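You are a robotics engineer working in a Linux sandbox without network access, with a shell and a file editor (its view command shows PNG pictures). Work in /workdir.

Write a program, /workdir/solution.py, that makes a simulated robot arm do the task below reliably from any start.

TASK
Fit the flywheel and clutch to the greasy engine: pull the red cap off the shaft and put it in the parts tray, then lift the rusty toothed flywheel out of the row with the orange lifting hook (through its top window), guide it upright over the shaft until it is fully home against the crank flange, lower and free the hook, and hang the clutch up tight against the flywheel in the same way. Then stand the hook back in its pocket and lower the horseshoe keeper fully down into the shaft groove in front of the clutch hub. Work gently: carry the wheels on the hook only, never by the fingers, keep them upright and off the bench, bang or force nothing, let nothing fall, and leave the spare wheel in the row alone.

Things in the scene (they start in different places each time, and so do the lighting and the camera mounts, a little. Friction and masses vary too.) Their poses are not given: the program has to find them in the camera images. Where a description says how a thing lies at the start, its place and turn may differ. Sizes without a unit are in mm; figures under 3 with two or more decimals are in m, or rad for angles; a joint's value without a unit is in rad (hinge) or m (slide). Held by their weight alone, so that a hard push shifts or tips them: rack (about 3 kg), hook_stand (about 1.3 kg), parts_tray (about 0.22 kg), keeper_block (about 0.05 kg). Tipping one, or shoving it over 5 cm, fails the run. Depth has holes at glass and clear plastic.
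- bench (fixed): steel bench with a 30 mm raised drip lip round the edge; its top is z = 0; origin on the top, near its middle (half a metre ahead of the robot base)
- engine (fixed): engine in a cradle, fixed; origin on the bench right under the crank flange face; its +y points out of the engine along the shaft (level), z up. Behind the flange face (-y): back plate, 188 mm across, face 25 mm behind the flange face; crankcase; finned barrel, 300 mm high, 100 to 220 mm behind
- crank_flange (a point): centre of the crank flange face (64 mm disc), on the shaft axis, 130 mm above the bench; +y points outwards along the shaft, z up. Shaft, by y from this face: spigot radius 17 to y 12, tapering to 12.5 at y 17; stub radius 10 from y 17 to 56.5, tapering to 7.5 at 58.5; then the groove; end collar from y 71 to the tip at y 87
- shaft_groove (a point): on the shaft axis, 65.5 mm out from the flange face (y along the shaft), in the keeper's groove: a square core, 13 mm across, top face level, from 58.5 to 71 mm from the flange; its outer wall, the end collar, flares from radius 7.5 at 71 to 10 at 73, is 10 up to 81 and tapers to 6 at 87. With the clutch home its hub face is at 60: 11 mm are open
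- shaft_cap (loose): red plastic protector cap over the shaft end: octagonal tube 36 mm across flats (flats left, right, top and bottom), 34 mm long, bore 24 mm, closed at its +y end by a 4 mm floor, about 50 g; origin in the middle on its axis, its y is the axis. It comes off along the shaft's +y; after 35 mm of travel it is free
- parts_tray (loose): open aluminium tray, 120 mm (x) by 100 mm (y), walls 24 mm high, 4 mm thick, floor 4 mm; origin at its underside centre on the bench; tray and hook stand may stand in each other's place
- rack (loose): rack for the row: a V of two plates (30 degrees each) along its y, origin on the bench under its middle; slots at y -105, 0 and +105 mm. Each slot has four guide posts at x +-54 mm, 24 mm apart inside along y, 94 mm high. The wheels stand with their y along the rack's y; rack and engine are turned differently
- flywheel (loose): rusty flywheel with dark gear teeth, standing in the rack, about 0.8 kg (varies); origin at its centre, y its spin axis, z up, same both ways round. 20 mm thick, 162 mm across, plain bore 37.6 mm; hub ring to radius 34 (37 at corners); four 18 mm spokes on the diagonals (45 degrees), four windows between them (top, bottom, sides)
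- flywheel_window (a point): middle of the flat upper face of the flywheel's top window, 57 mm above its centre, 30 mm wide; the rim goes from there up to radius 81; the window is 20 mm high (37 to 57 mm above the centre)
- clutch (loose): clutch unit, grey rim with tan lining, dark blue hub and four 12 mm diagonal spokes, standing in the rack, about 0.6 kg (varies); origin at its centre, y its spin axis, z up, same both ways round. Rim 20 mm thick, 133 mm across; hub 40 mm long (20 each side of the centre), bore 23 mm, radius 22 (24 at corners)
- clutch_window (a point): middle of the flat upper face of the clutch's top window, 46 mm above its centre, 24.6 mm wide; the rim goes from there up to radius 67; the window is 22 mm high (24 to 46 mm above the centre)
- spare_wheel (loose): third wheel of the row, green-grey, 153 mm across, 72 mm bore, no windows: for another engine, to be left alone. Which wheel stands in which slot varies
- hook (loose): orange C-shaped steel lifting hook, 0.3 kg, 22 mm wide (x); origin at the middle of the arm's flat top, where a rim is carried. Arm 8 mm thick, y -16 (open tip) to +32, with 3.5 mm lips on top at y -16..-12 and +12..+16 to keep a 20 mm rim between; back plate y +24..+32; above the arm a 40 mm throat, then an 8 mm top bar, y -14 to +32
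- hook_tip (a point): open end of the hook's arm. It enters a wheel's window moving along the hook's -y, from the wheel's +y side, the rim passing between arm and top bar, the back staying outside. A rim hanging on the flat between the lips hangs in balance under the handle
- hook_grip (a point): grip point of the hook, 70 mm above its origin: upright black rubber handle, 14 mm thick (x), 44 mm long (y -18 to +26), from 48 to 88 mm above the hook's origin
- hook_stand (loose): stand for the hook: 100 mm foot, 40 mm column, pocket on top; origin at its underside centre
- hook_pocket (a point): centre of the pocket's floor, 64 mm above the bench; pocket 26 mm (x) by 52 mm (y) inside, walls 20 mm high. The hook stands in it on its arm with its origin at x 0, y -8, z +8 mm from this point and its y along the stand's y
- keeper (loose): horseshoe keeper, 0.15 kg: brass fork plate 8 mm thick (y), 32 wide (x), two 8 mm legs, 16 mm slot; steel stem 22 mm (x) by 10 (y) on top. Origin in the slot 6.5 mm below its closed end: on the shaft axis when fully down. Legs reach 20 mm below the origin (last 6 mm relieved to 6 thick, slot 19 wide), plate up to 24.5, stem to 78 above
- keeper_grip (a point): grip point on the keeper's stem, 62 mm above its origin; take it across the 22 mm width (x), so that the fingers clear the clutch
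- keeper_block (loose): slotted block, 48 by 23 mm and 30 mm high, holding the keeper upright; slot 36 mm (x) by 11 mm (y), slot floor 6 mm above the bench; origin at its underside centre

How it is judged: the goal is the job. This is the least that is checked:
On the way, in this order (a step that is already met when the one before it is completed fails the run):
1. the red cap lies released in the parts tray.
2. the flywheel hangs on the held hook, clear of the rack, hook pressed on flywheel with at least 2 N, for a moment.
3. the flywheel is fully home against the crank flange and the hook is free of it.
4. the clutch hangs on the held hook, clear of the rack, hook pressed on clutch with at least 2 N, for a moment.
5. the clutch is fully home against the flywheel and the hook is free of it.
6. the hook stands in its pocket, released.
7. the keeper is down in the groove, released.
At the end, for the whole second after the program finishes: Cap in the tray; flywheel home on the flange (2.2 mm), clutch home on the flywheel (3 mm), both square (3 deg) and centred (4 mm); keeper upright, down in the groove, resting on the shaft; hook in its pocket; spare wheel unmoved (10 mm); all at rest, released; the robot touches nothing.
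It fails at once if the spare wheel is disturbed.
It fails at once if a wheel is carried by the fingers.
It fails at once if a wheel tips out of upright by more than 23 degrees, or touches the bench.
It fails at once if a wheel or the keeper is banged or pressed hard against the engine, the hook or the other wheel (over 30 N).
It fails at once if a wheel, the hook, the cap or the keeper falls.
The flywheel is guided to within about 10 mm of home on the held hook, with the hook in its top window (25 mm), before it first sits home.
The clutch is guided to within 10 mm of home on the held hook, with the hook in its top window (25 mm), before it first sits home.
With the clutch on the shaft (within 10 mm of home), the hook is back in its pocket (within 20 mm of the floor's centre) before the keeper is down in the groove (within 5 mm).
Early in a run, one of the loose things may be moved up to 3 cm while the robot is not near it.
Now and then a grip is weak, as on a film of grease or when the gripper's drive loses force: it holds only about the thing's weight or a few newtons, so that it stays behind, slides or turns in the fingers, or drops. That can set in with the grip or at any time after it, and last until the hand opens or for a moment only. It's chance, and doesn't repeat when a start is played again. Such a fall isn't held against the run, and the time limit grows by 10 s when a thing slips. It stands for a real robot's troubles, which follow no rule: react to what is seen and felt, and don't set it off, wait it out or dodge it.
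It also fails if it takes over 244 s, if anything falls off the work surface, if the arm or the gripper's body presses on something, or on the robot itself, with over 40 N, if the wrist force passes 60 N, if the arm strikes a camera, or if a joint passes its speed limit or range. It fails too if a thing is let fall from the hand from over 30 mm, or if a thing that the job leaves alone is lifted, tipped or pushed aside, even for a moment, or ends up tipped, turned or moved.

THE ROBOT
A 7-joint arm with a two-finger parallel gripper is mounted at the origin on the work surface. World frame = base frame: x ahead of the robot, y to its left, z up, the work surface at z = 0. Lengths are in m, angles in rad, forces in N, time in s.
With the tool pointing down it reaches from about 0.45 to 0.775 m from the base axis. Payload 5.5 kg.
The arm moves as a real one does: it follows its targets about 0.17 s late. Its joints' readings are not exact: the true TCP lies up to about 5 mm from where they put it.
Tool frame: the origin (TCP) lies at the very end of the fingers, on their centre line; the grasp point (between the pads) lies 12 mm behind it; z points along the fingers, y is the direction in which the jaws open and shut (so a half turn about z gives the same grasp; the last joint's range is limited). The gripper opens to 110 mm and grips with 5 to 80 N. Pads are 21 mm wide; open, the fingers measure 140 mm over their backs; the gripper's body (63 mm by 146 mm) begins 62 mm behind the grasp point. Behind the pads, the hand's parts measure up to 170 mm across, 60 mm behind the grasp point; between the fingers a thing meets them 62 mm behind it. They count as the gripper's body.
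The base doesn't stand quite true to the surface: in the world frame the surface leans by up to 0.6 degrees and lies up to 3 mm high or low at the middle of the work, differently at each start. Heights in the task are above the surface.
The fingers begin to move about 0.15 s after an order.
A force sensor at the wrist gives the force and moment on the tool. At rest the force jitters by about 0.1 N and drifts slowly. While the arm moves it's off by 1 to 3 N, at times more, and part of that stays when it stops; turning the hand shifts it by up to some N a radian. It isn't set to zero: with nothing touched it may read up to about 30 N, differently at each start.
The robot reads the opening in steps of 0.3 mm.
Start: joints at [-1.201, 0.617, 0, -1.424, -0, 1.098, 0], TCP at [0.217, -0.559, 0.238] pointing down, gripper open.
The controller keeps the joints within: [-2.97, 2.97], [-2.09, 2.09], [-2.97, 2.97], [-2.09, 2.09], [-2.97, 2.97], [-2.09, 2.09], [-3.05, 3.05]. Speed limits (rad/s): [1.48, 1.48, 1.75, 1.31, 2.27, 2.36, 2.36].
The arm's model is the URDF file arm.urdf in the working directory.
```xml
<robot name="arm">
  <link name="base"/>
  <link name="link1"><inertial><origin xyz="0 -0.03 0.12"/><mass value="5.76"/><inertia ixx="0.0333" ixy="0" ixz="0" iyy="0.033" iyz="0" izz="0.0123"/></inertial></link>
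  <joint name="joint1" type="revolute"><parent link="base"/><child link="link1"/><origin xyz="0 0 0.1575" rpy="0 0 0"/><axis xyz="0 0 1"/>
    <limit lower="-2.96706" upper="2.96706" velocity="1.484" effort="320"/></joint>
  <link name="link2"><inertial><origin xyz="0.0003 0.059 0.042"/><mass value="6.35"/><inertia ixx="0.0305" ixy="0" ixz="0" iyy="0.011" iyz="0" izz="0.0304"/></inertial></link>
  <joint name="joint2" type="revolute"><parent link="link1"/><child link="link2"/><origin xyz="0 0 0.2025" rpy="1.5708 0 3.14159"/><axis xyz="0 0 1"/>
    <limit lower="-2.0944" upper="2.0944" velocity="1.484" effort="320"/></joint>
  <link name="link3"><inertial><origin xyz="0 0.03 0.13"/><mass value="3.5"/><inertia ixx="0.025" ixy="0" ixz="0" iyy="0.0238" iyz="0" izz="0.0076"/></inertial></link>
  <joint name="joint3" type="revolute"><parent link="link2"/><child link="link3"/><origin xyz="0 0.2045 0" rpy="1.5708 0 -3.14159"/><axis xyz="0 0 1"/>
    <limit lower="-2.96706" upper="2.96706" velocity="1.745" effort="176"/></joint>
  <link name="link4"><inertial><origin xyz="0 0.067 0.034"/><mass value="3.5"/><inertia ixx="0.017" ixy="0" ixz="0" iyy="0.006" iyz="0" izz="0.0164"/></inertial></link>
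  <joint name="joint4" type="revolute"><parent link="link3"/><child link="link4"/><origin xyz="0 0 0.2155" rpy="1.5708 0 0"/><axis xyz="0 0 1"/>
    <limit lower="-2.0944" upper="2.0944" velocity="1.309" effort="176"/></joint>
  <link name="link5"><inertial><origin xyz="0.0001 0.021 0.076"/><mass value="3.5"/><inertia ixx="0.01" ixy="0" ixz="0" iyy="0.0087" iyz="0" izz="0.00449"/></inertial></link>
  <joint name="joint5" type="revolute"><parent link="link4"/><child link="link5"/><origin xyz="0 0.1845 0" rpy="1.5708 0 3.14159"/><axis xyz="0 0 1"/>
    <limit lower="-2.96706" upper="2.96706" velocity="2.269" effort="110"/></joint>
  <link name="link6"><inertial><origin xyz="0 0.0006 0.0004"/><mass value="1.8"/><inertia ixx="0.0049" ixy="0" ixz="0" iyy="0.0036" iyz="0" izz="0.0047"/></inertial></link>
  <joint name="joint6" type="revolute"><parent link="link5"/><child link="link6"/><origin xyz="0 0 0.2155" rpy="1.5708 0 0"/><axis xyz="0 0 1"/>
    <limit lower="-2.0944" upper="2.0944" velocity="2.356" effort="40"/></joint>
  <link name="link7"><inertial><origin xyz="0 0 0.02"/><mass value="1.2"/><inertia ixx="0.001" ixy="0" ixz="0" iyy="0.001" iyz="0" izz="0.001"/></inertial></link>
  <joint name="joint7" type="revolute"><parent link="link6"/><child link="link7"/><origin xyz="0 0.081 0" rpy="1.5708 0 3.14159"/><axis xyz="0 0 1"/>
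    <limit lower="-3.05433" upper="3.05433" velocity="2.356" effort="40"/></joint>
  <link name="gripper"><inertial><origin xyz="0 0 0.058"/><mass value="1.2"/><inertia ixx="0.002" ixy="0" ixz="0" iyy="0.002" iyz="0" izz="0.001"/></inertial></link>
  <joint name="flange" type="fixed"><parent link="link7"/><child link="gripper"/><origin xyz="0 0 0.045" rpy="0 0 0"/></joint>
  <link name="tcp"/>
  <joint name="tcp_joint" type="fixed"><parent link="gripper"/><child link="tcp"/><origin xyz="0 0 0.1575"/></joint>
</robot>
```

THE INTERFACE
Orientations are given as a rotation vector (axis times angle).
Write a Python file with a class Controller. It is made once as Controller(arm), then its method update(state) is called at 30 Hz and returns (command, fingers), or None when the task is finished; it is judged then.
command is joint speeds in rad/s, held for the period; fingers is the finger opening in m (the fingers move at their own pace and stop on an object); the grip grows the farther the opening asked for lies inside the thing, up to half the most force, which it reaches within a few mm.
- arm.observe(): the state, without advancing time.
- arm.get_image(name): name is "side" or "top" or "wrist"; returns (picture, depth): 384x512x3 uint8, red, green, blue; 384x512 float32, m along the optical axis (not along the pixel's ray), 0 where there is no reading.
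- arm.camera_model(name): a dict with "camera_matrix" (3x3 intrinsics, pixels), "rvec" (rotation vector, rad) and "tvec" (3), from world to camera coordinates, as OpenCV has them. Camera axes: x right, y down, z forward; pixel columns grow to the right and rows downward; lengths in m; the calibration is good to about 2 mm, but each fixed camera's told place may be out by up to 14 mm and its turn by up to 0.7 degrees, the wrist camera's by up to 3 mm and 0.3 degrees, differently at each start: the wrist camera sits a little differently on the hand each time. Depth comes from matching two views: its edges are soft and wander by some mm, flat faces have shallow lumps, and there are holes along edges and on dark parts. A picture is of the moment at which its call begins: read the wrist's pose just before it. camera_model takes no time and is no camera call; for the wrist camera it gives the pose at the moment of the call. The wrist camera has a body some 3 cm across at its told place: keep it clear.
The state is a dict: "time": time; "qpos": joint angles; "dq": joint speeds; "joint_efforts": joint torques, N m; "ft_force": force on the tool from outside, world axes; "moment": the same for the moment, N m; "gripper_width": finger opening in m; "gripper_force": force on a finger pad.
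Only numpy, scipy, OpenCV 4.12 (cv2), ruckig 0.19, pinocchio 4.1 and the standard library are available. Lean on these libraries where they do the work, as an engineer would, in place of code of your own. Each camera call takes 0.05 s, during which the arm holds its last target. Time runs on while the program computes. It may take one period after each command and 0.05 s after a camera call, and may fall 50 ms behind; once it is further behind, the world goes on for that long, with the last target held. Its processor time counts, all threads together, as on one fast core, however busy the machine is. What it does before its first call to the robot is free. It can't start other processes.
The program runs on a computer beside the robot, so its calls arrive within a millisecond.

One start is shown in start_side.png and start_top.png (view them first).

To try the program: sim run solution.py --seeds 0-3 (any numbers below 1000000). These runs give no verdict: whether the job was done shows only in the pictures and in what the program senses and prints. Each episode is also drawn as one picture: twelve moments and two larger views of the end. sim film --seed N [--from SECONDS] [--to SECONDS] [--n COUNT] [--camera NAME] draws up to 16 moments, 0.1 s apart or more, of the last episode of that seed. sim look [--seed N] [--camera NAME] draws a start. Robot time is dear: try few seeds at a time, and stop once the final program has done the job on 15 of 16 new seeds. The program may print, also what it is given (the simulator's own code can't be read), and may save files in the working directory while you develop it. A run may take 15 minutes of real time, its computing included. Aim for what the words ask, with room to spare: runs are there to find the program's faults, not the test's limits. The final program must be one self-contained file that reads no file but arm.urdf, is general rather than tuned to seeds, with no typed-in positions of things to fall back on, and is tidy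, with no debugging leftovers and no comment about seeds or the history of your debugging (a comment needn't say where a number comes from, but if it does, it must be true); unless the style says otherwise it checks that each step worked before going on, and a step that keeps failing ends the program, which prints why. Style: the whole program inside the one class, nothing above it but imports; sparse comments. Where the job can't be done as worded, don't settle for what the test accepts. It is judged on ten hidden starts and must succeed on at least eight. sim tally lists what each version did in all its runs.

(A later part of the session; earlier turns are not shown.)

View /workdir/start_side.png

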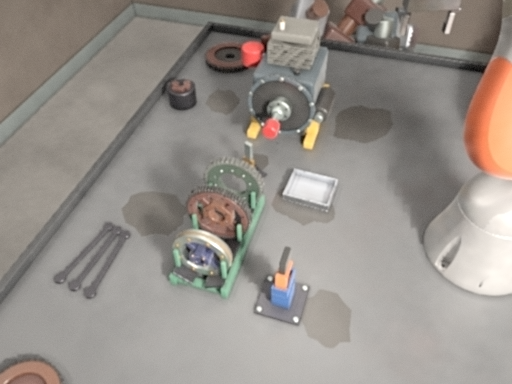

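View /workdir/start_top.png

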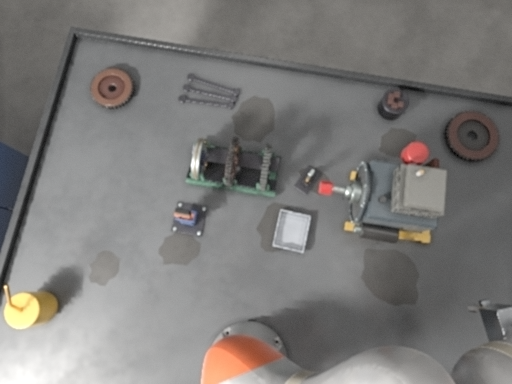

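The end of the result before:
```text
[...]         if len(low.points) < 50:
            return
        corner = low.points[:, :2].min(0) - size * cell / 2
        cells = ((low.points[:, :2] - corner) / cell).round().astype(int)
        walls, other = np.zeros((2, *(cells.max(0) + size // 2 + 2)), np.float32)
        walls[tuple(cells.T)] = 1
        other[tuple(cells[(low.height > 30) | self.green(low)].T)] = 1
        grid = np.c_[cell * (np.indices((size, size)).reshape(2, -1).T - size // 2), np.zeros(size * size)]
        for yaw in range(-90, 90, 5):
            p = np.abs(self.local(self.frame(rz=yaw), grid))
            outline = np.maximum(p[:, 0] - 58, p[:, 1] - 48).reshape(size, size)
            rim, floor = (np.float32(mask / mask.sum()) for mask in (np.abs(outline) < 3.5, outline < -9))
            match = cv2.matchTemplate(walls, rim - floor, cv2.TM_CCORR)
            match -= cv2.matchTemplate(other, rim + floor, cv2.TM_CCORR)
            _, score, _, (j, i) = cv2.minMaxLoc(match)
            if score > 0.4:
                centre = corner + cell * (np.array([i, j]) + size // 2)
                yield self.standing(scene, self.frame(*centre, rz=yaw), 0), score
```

```bash
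cd /workdir && sim film --seed 208 --from 55 --to 72 --n 16 --camera wrist; sim film --seed 208 --from 55 --to 72 --n 16 --camera side; python3 - <<'E'
import cv2,numpy as np
ims=[cv2.imread(f'/workdir/pics/film_87_{s}.png')[450:675,300:] for s in (210,212)]
cv2.imwrite('/tmp/c.png',cv2.resize(np.vstack(ims),None,fx=1.6,fy=1.6))
E
ls -t pics | head -3
```

```text
picture: /workdir/pics/part_7_208.png
picture: /workdir/pics/part_8_208.png
part_8_208.png
part_7_208.png
part_6_214.png
```

View /workdir/pics/part_7_208.png

View /workdir/pics/part_8_208.png

View /tmp/c.png

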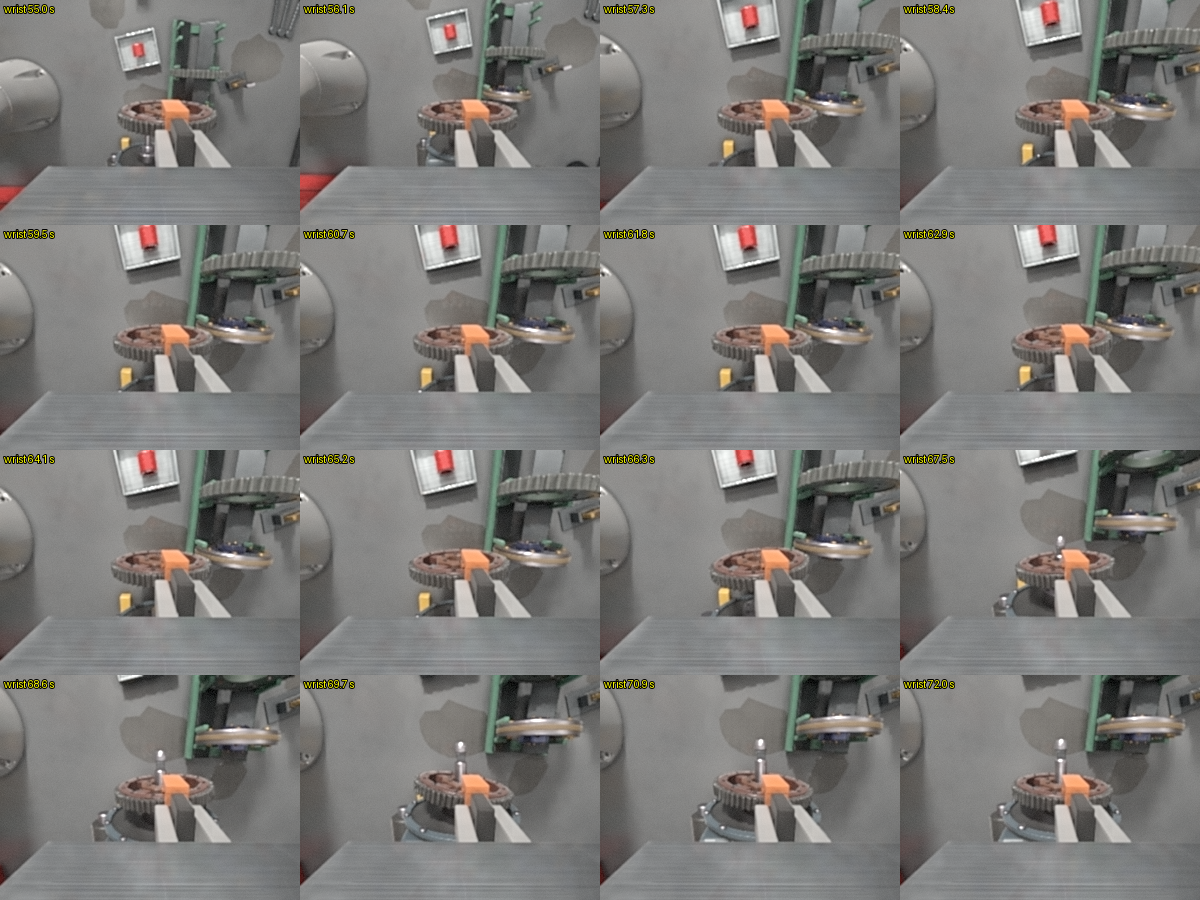

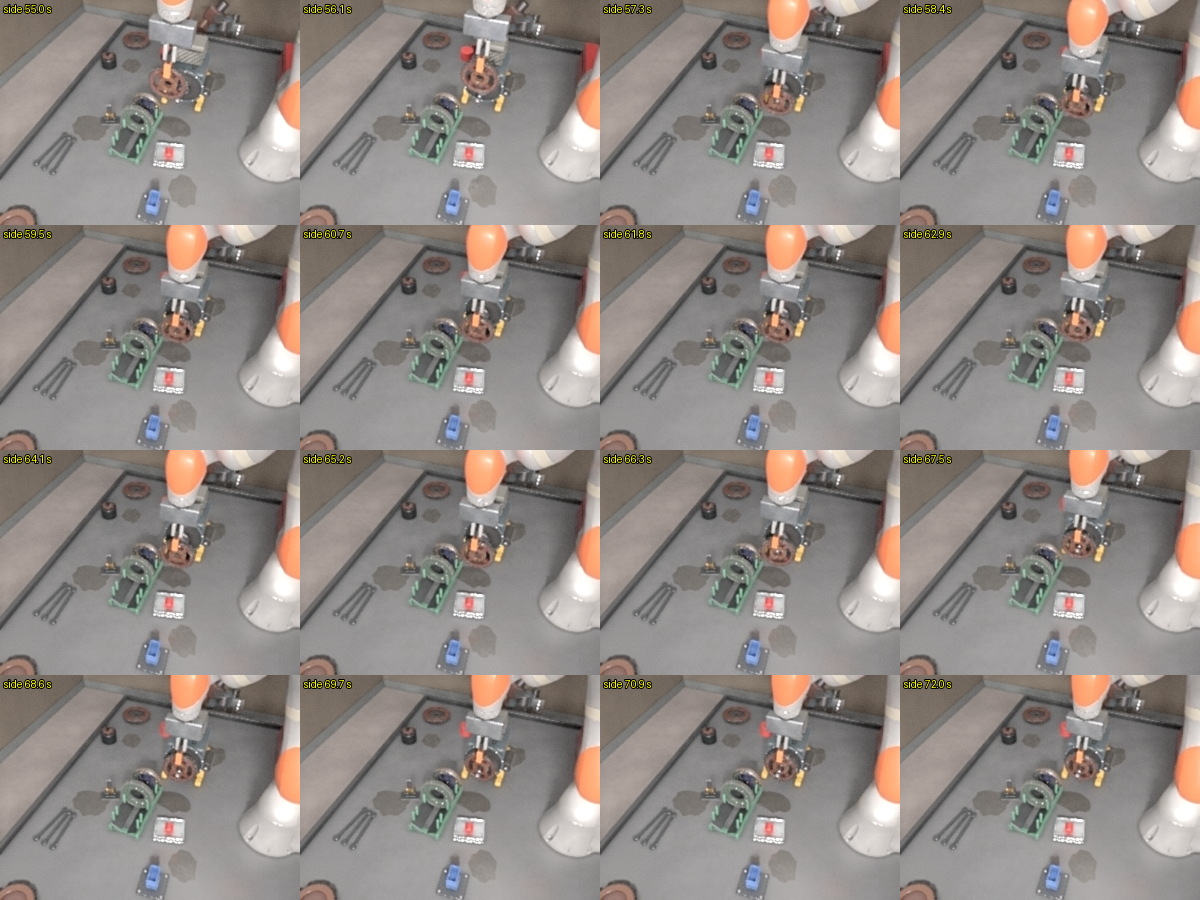

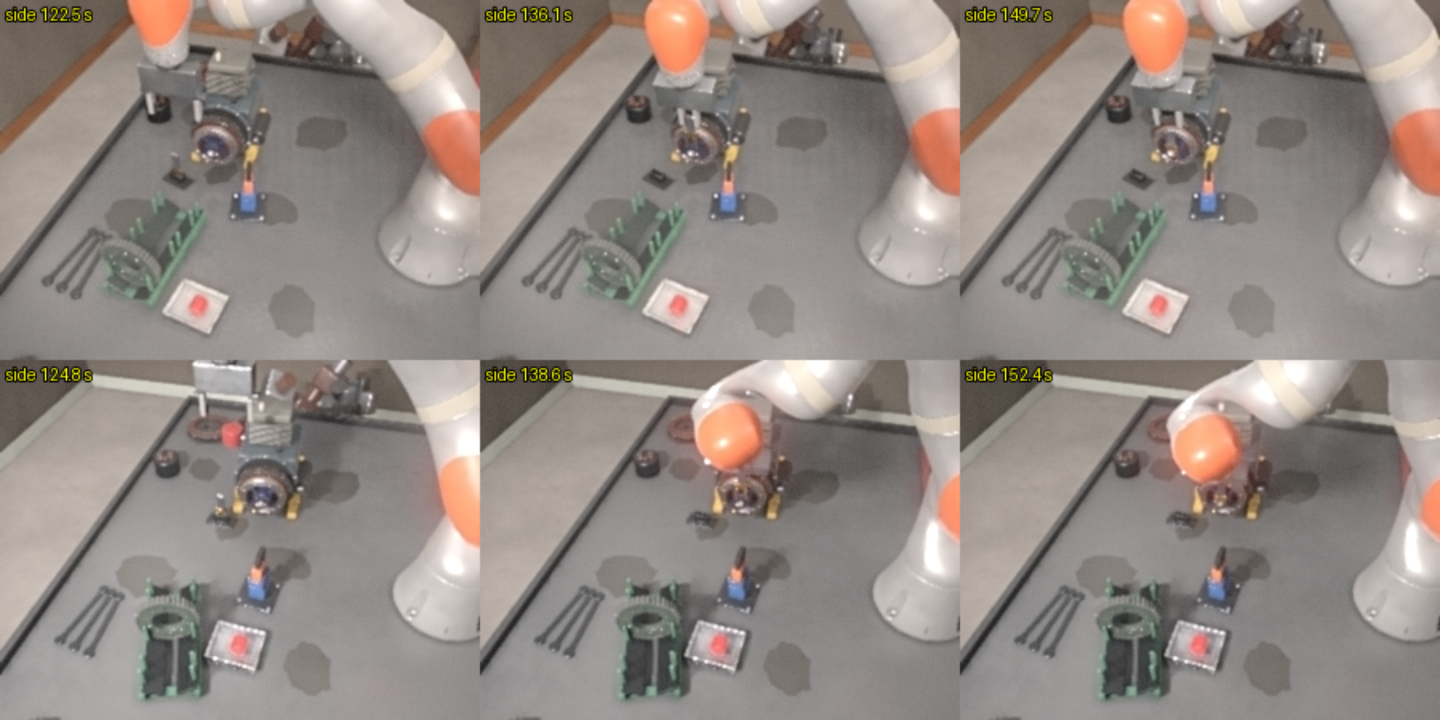

